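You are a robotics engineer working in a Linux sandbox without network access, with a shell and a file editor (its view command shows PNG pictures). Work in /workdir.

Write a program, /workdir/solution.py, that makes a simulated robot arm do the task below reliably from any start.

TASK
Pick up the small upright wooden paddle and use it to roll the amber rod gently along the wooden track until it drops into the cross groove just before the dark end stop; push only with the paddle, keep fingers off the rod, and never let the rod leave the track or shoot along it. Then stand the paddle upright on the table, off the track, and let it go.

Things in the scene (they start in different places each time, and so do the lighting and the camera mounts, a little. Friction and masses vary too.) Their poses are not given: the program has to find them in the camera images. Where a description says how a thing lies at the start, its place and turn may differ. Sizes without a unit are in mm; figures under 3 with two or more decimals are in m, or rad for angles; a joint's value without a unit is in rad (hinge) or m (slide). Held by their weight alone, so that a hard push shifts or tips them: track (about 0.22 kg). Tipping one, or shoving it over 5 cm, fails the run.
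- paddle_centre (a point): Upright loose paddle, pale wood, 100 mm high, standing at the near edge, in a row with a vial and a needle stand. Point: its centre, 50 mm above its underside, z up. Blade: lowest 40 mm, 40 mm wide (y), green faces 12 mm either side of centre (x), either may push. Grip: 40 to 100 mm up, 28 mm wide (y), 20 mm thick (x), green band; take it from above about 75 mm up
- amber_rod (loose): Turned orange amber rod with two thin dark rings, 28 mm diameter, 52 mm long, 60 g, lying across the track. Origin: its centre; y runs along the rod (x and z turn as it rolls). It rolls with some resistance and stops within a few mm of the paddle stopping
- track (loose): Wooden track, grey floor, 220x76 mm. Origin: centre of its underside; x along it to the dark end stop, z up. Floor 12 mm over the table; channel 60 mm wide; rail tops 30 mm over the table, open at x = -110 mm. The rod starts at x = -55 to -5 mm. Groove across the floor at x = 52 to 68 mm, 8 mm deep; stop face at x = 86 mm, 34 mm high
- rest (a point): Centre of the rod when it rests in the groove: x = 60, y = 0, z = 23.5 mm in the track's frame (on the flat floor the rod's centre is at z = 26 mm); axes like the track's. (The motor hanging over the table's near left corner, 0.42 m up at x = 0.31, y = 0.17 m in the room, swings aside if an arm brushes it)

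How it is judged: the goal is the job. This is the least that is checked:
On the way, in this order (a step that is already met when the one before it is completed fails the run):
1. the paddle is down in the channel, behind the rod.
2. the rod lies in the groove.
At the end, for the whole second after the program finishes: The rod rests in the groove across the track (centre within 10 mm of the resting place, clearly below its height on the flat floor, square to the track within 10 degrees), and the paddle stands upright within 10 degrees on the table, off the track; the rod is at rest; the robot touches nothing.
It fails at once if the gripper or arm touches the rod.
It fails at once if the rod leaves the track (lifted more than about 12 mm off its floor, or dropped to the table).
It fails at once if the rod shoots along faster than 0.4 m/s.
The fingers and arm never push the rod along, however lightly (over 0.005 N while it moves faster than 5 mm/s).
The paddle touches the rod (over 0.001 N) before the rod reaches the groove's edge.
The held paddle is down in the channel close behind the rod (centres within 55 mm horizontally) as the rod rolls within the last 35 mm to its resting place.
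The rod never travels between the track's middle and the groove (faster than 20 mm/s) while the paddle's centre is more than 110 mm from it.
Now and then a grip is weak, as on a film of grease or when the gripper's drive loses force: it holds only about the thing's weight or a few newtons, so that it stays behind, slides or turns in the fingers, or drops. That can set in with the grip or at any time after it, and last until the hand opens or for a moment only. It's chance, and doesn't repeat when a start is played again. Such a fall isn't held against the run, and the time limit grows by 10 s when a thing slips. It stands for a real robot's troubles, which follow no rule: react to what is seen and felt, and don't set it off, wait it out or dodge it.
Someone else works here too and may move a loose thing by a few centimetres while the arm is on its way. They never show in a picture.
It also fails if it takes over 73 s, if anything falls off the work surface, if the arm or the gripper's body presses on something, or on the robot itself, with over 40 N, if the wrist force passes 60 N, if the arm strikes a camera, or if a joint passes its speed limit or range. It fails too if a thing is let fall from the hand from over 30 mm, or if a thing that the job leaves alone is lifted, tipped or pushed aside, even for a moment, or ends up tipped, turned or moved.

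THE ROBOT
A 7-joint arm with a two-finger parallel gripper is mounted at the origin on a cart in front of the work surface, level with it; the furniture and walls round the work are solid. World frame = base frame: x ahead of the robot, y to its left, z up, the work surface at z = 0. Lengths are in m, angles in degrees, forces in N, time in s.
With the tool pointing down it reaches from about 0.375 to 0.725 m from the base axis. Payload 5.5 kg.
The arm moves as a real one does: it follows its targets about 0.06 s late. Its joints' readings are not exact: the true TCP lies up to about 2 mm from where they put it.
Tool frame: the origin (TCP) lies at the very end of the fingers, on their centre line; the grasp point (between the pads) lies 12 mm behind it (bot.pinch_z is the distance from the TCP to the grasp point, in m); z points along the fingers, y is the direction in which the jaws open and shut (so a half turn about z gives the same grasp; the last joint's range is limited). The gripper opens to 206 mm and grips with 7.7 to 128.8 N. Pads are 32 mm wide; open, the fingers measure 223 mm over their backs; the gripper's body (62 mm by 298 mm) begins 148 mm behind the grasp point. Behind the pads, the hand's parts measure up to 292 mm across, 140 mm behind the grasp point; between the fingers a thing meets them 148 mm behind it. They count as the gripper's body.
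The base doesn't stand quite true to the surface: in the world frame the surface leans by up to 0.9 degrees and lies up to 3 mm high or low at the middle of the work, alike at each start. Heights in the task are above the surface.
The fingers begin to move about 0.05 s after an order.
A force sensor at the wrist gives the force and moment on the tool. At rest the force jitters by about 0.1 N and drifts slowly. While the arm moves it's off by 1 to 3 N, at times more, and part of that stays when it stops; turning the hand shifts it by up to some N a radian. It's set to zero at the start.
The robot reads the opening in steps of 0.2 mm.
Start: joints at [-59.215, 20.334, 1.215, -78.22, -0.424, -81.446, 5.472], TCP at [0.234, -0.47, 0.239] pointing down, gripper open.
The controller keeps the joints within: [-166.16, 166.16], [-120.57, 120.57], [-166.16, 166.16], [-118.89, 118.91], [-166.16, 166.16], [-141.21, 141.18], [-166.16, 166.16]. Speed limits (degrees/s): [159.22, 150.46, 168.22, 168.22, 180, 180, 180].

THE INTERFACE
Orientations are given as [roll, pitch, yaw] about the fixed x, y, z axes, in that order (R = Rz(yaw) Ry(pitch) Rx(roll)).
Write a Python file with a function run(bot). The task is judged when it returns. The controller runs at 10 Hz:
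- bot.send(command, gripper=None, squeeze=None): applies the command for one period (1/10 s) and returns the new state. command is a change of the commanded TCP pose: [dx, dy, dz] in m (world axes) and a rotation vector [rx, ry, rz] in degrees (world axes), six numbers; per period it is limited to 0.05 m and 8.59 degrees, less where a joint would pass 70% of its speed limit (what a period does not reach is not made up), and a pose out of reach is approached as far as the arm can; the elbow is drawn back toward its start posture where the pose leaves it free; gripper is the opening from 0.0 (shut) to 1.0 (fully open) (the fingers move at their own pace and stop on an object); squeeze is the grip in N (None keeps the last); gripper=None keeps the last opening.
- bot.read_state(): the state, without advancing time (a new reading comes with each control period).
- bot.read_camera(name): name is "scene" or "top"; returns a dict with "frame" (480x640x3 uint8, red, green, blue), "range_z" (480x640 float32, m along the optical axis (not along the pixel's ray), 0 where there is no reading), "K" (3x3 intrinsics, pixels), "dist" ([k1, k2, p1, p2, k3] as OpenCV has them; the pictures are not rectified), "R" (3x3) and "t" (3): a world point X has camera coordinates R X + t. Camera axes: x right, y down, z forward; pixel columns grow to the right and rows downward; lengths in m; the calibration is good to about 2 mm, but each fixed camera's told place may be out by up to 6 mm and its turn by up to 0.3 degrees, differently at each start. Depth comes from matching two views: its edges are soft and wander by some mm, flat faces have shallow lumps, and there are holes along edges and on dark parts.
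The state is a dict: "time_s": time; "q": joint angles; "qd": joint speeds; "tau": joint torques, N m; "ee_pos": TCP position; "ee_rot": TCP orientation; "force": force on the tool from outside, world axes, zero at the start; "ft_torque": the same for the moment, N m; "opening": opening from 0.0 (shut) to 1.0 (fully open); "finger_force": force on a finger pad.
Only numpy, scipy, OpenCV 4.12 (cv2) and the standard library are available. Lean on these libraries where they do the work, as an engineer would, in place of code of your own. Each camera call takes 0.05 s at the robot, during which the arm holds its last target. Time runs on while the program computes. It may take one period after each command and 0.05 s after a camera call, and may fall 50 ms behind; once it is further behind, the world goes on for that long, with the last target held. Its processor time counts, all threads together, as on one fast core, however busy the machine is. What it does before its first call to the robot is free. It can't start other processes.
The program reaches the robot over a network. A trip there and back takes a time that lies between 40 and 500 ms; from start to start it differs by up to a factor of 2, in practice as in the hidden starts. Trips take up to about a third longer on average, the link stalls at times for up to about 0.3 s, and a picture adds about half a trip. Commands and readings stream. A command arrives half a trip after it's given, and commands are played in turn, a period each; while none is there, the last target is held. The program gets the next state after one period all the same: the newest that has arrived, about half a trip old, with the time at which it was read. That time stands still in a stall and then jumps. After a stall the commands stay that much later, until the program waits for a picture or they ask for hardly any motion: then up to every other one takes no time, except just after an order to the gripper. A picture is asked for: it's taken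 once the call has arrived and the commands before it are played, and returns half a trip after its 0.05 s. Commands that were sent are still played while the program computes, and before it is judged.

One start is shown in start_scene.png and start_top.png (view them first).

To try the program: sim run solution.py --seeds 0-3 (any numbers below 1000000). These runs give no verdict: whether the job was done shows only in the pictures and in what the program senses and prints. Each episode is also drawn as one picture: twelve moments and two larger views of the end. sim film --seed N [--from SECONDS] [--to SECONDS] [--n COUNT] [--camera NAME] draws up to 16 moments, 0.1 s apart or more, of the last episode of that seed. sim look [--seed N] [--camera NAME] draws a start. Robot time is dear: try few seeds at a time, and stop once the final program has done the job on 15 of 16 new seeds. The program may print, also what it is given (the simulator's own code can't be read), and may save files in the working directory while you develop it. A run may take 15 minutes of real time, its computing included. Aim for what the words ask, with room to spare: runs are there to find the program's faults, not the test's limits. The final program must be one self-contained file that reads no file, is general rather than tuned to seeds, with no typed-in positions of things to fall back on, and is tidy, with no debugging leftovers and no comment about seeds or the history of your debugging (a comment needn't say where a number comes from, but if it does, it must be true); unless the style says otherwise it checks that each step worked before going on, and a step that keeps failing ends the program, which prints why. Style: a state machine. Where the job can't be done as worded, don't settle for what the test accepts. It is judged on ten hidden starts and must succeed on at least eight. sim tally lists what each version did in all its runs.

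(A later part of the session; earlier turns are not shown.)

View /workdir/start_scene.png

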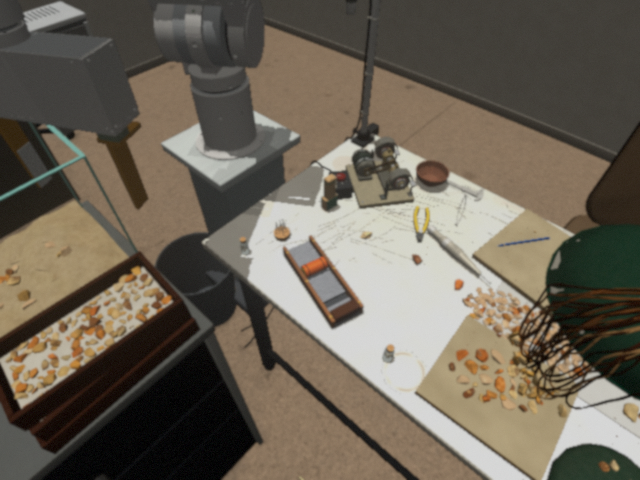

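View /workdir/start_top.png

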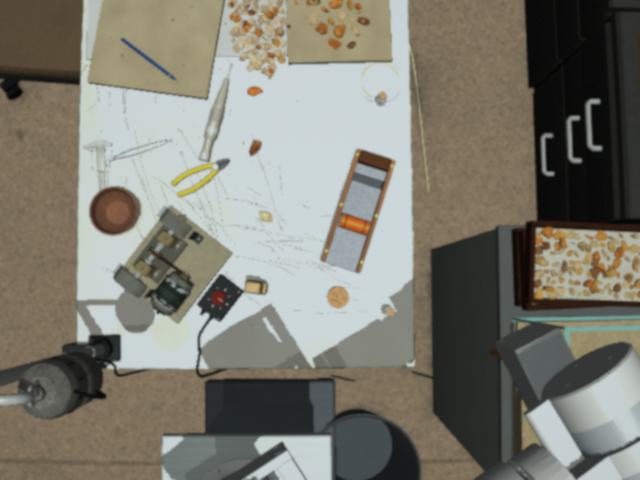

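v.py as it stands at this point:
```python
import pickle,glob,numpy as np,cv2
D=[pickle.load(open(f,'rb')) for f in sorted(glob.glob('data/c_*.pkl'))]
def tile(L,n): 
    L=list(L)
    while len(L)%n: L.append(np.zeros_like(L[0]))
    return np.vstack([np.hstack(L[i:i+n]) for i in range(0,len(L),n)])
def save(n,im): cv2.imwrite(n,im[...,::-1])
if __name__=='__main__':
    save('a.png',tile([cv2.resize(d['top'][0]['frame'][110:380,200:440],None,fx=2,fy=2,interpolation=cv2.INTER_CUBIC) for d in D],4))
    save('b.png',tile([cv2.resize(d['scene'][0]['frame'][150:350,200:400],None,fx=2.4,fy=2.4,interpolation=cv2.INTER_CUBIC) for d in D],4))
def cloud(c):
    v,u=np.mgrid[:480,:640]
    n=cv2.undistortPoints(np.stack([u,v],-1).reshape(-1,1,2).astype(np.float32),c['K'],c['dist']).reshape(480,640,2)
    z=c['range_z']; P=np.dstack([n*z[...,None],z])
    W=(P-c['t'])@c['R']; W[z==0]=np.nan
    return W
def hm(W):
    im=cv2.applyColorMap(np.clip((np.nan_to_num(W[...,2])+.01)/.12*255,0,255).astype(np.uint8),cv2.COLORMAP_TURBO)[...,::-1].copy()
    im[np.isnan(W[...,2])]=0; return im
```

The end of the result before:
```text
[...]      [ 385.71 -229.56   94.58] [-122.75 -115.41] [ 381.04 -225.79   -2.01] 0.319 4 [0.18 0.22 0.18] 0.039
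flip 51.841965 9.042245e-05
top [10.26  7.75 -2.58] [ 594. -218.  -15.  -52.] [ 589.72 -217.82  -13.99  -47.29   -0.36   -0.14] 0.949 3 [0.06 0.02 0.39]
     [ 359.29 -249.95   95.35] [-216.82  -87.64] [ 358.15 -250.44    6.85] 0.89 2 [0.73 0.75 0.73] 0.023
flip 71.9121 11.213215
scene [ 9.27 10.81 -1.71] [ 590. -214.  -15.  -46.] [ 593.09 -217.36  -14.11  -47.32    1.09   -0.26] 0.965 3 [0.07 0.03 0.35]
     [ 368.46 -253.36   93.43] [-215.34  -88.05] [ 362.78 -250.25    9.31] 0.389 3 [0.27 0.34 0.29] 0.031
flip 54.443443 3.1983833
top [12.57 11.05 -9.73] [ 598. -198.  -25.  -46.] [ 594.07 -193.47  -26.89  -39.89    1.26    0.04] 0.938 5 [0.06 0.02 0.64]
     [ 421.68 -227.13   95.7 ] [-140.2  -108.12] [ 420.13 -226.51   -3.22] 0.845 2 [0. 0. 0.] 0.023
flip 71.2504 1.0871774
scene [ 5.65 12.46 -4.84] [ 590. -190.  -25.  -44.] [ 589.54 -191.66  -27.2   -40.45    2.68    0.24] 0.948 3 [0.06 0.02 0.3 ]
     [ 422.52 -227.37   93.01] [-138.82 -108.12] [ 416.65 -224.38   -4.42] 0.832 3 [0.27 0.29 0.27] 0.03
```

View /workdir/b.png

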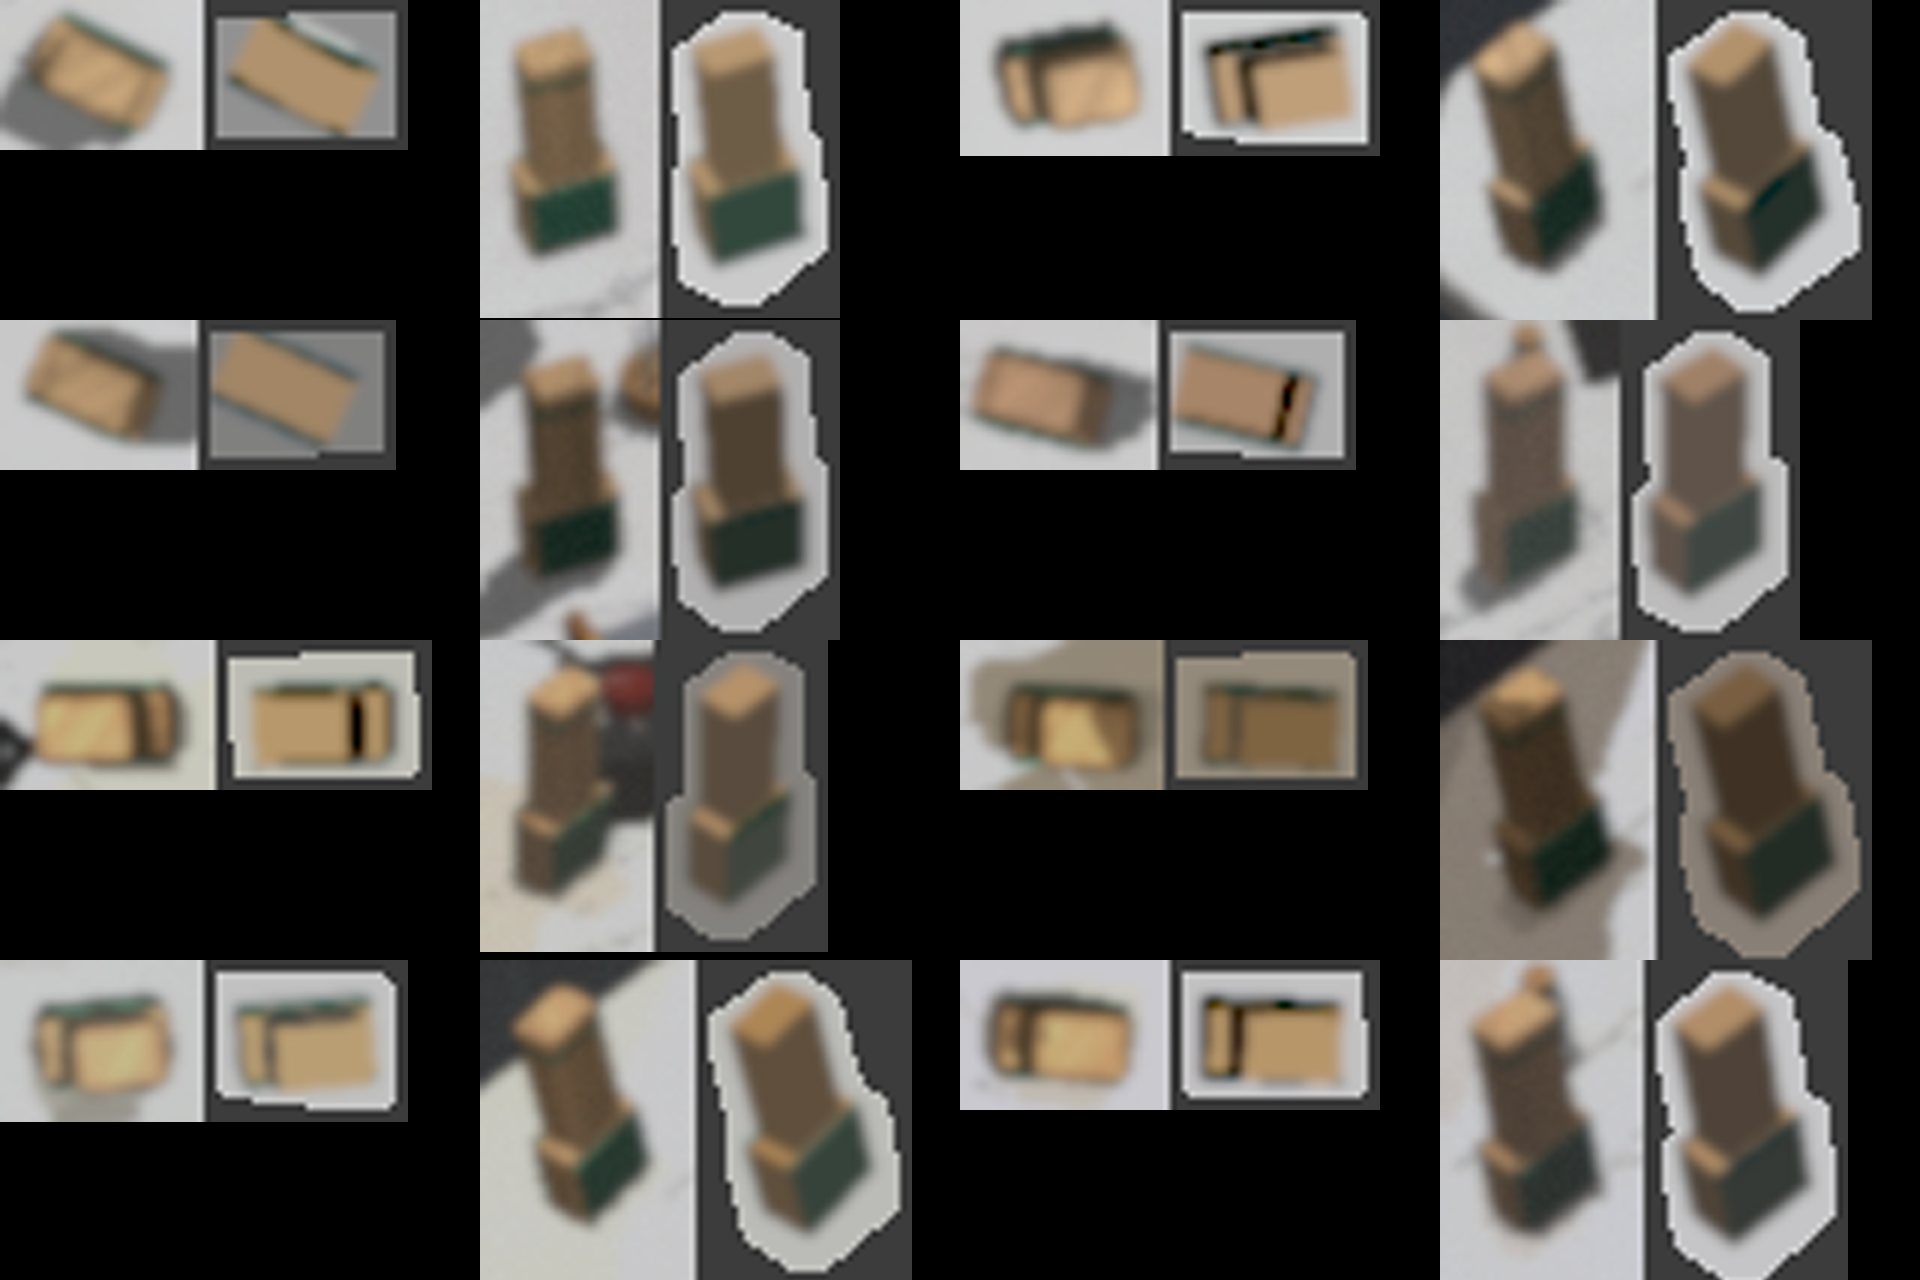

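```bash
cd /workdir; cat > exp_tail.py <<'E'

import pickle,time
DOWN = pose(roll=np.pi, yaw=-np.pi/2)
def run(bot):
    log=[]; st=[]
    shots={n:bot.read_camera(n) for n in ('top','scene')}
    cams={n:Camera(shots[n]) for n in shots}
    E={}
    for n in shots:
        v=View(cams[n],shots[n]); hid=ndimage.binary_dilation(v.valid&(v.points[...,2]>.055),iterations=2)
        g,rx,f=find_track(v,hid)
        p=[q for q in search_paddle(v) if q[1][0]>1.3*q[1][2]][0][0]
        E[n]=f.params,v.fit(lambda p:paddle_solids(pose(p[0],p[1],0,p[2])),[p[0],p[1],0],[MM,MM,.07]).params
    tr=(E['top'][0]+E['scene'][0])/2; pd=(E['top'][1]+E['scene'][1])/2
    base=table_frame((cams['top'].plane+cams['scene'].plane)/2)
    def meas():
        s=bot.read_state();T=np.eye(4);T[:3,:3]=Rotation.from_euler('xyz',s['ee_rot'],degrees=True).as_matrix();T[:3,3]=s['ee_pos'];return inv(base)@T
    cmd=[meas()]
    def send(c,**k): st.append(bot.send(c,**k))
    def move(T,v,**k):
        d=base[:3,:3]@(T[:3,3]-cmd[0][:3,3]); r=base[:3,:3]@Rotation.from_matrix(T[:3,:3]@cmd[0][:3,:3].T).as_rotvec(degrees=True)
        n=max(3,int(np.ceil(max(np.linalg.norm(d)/v,np.linalg.norm(r)/45)*15.7)))
        for f in np.diff((1-np.cos(np.linspace(0,np.pi,n+1)))/2): send(np.r_[d*f,r*f],**k)
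        cmd[0]=T
    def look(tag):
        for _ in range(2): send(np.zeros(6))
        t0=bot.read_state()['time_s']
        sh=bot.read_camera('scene'); s=bot.read_state(); T=meas()
        print(tag,round(t0,2),round(s['time_s'],2),np.round((T[:3,3]-cmd[0][:3,3])*1e3,2),np.round(s['force'],2),round(s['opening']*206,1),round(s['finger_force'],1),np.round(s['q']),np.round(abs(s['qd']).max(),2))
        log.append((tag,sh,bot.read_camera('top'),s,T)); cmd[0]=T
    P=lambda z:pose(pd[0],pd[1],z,pd[2])@DOWN
    K=pose(tr[0],tr[1],0,tr[2])
    Q=lambda x,y,z:K@pose(x,y,z+.06)@DOWN
    move(P(.2),.25,gripper=80/206);move(P(.125),.15);look('hover')
    move(P(.06),.1);look('down')
    for _ in range(12): send(np.zeros(6),gripper=0,squeeze=20)
    print([(round(s['opening']*206,1),round(s['finger_force'],1)) for s in st[-12:]])
    look('shut');move(P(.072),.05);look('lift');move(P(.13),.1)
    move(Q(tr[3]-.042,0,.07),.1);move(Q(tr[3]-.042,0,.037),.1);look('hop');move(Q(tr[3]-.042,0,.017),.05);look('in')
    move(Q(0,0,.017),.04);look('mid');move(Q(.032,0,.017),.03);look('end');move(Q(.015,0,.017),.03);look('back')
    move(Q(.015,0,.037),.05);move(Q(.015,.09,.037),.08);look('out');move(Q(.015,.09,.003),.05);look('low')
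    for i in range(8):
        move(Q(.015,.09,.003-.0005*(i+1)),.05);print(i,np.round(st[-1]['force'],2),meas()[2,3])
    look('set')
    for _ in range(8): send(np.zeros(6),gripper=60/206)
    move(Q(.015,.09,.08),.1);look('done')
    pickle.dump((shots,log,st,E),open('data/e_%d.pkl'%time.time_ns(),'wb'))
E
cat p1.py exp_tail.py > exp.py; sim run exp.py --seeds 0-1; ls pics
```

```text
seed 0: stopped at 1.13 s: the force at the wrist passed 60 N (1.13 s, 0.44 s of it while the program computed)
  peaks (forces smoothed over 0.04 s; joint_speed as a share of its limit): {'wrist_N': 60.23, 'joint_speed': 0.06}
seed 1: stopped at 1.32 s: the force at the wrist passed 60 N (1.32 s, 0.62 s of it while the program computed)
  peaks (forces smoothed over 0.04 s; joint_speed as a share of its limit): {'wrist_N': 63.38, 'joint_speed': 0.07}
seed 0 drawn, picture: /workdir/pics/film_10_0.png
seed 1 drawn, picture: /workdir/pics/film_10_1.png
2 run
film_10_0.png
film_10_1.png
```

View /workdir/pics/film_10_0.png

```bash
cd /workdir; cat > t3.py <<'E'
from v import *
d=D[0];L=[]
for n in ('scene','top'):
    W=cloud(d[n][0]); z=W[...,2]
    im=cv2.applyColorMap(np.clip((np.nan_to_num(z)+.1)/.5*255,0,255).astype(np.uint8),cv2.COLORMAP_TURBO)[...,::-1].copy()
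    L+= [d[n][0]['frame'],im]
    m=(W[...,1]<-.32)&(W[...,0]>0)&(W[...,0]<.6)&(z>0.0)&(z<.45)
    import matplotlib
save('a.png',cv2.resize(tile(L,2),None,fx=1.5,fy=1.5))
E
sed -i '/matplotlib/d' t3.py; python3 t3.py
```

View /workdir/a.png

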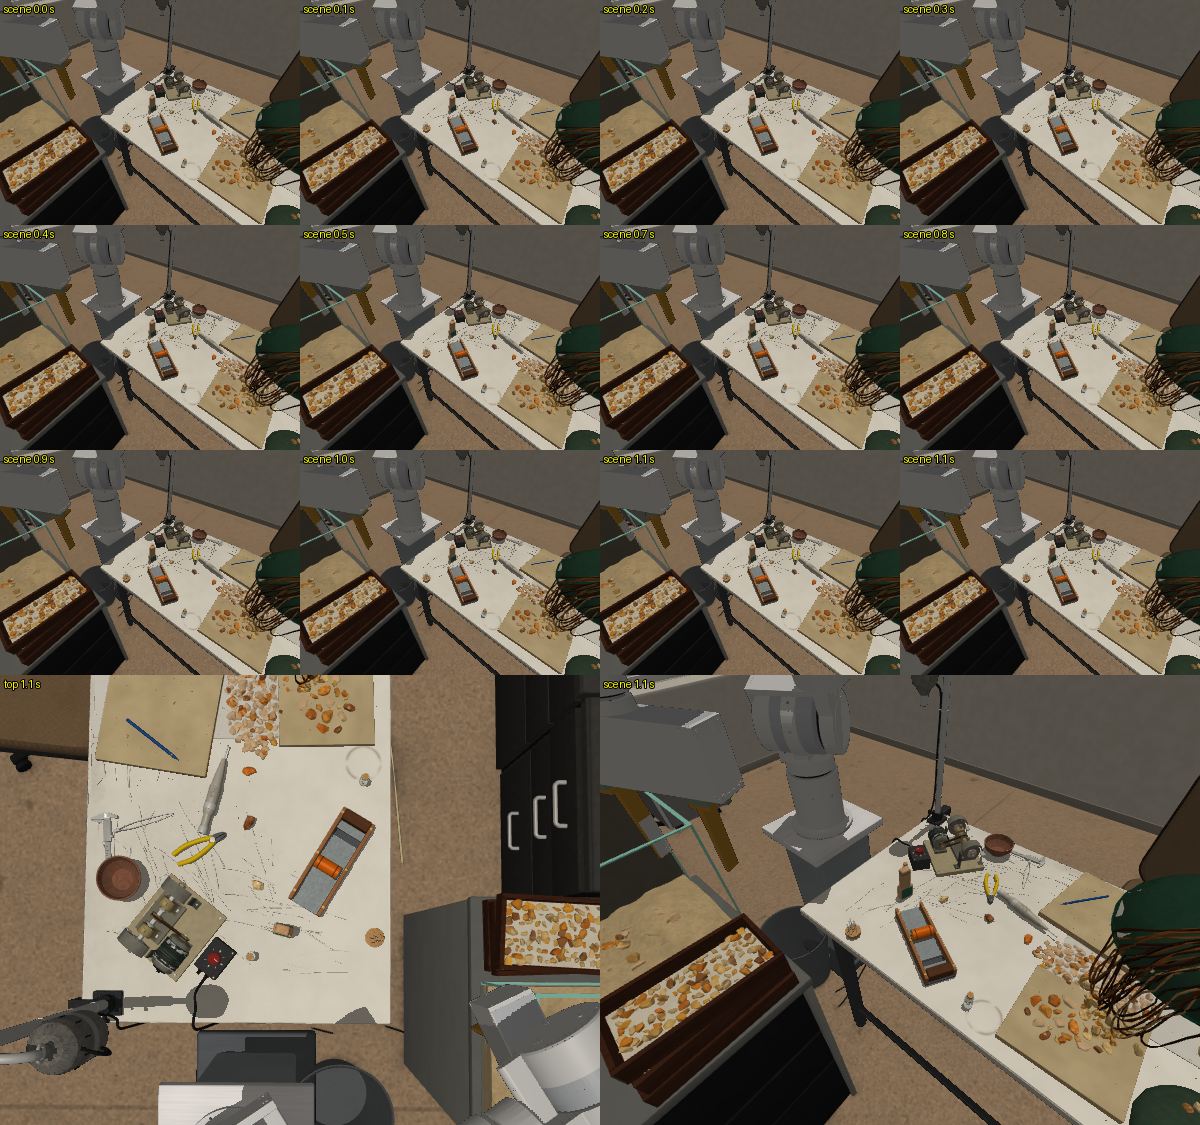

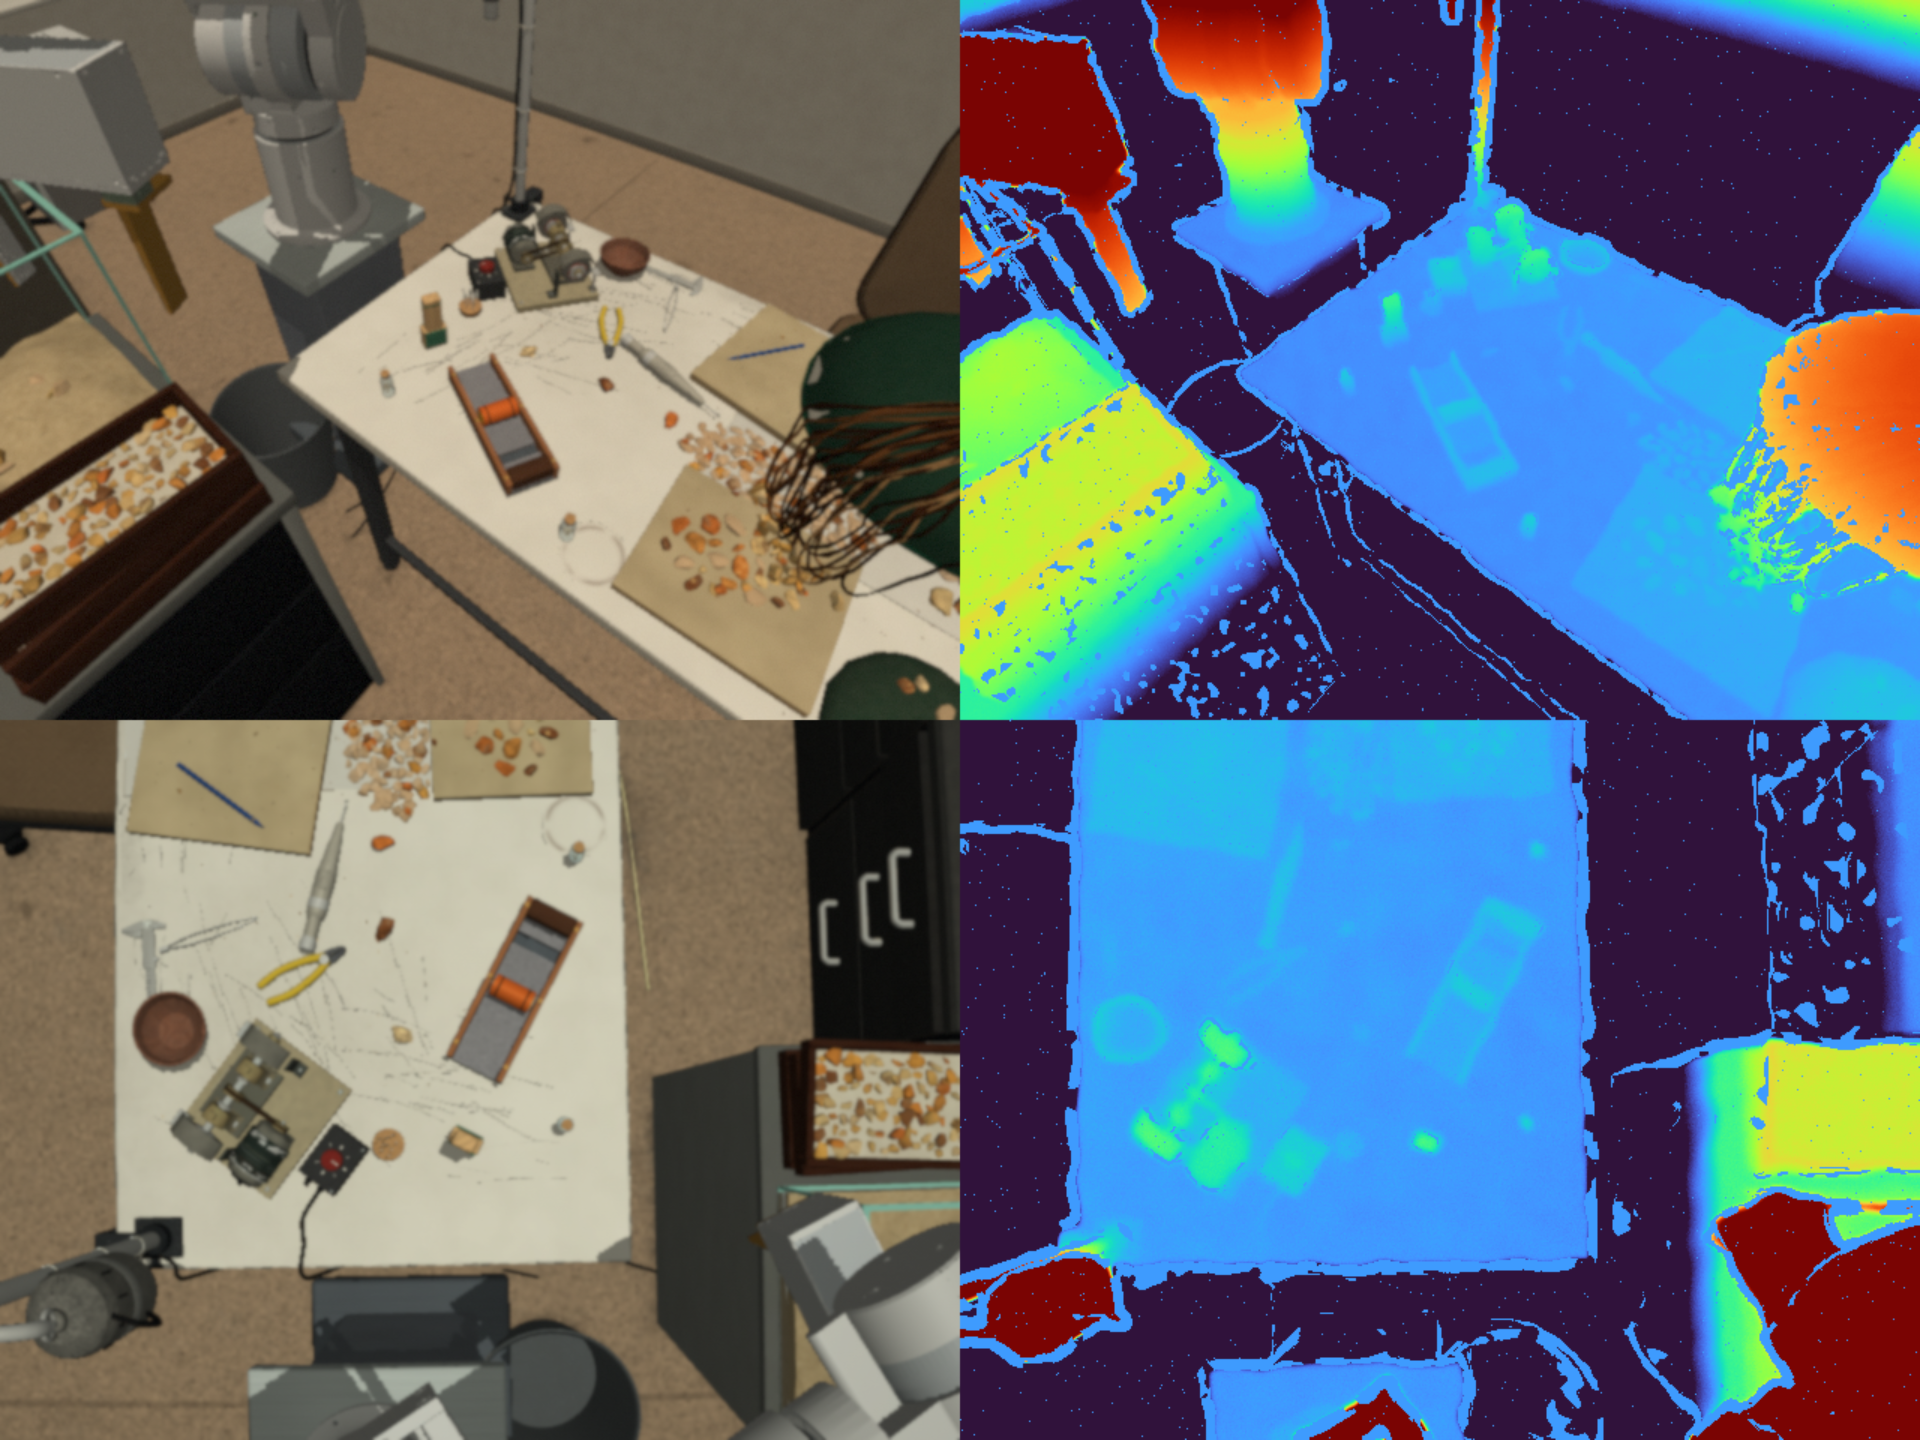

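```bash
cd /workdir; cat > t3.py <<'E'
from v import *
d=D[0]
def ray(c,uv):
    n=cv2.undistortPoints(np.float32([[uv]]),c['K'],c['dist']).ravel();return -c['R'].T@c['t'],c['R'].T@np.r_[n,1]
o1,d1=ray(d['scene'][0],(53.5,154.5));o2,d2=ray(d['top'][0],(521,313))
s=np.linalg.lstsq(np.c_[d1,-d2],o2-o1,rcond=None)[0];print(o1+s[0]*d1,o2+s[1]*d2)
for d in D:
  for n in ('scene','top'):
    f=d[n][0]['frame'].astype(int);W=cloud(d[n][0])
    m=(f[...,1]>f[...,0]+20)&(f[...,1]>110)&(W[...,1]<-.35)&(W[...,2]>.1)
    if m.sum(): print(n,m.sum(),np.round(np.percentile(W[m],[5,50,90,98],axis=0),3).tolist())
save('a.png',tile([cv2.resize(d['scene'][0]['frame'][40:280,:200],None,fx=2.4,fy=2.4,interpolation=cv2.INTER_CUBIC) for d in D],4))
E
python3 t3.py
```

View /workdir/a.png

```text
[ 0.35211184 -0.47958404  0.37264772] [ 0.37689686 -0.40760636  0.35280818]
scene 156 [[0.11, -0.548, 0.245], [0.315, -0.484, 0.362], [0.345, -0.475, 0.375], [0.356, -0.419, 0.381]]
top 323 [[0.351, -0.652, 0.101], [0.362, -0.558, 0.108], [0.366, -0.482, 0.314], [0.367, -0.463, 0.41]]
scene 203 [[0.088, -0.569, 0.256], [0.31, -0.481, 0.362], [0.342, -0.465, 0.373], [0.351, -0.432, 0.378]]
top 401 [[0.362, -0.675, 0.102], [0.367, -0.587, 0.109], [0.37, -0.499, 0.326], [0.371, -0.475, 0.421]]
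scene 175 [[0.109, -0.58, 0.297], [0.311, -0.476, 0.362], [0.344, -0.465, 0.374], [0.351, -0.421, 0.379]]
top 290 [[0.365, -0.671, 0.101], [0.37, -0.596, 0.108], [0.374, -0.476, 0.368], [0.382, -0.449, 0.405]]
scene 185 [[0.15, -0.585, 0.289], [0.312, -0.492, 0.371], [0.343, -0.465, 0.382], [0.348, -0.422, 0.385]]
top 262 [[0.355, -0.646, 0.101], [0.368, -0.564, 0.109], [0.371, -0.487, 0.312], [0.372, -0.477, 0.374]]
scene 154 [[0.183, -0.564, 0.304], [0.307, -0.5, 0.37], [0.343, -0.477, 0.382], [0.349, -0.465, 0.394]]
top 116 [[0.347, -0.662, 0.101], [0.357, -0.507, 0.111], [0.361, -0.481, 0.361], [0.362, -0.473, 0.391]]
scene 170 [[0.198, -0.54, 0.332], [0.318, -0.485, 0.375], [0.352, -0.479, 0.382], [0.359, -0.449, 0.398]]
top 227 [[0.356, -0.676, 0.101], [0.363, -0.54, 0.276], [0.374, -0.479, 0.386], [0.376, -0.465, 0.421]]
scene 161 [[0.079, -0.547, 0.278], [0.303, -0.479, 0.369], [0.349, -0.462, 0.38], [0.355, -0.426, 0.391]]
top 321 [[0.361, -0.69, 0.102], [0.368, -0.614, 0.109], [0.37, -0.539, 0.25], [0.371, -0.494, 0.36]]
scene 155 [[0.083, -0.553, 0.274], [0.296, -0.477, 0.369], [0.348, -0.468, 0.379], [0.353, -0.421, 0.382]]
top 196 [[0.358, -0.689, 0.1], [0.368, -0.602, 0.105], [0.37, -0.499, 0.321], [0.371, -0.48, 0.395]]
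```

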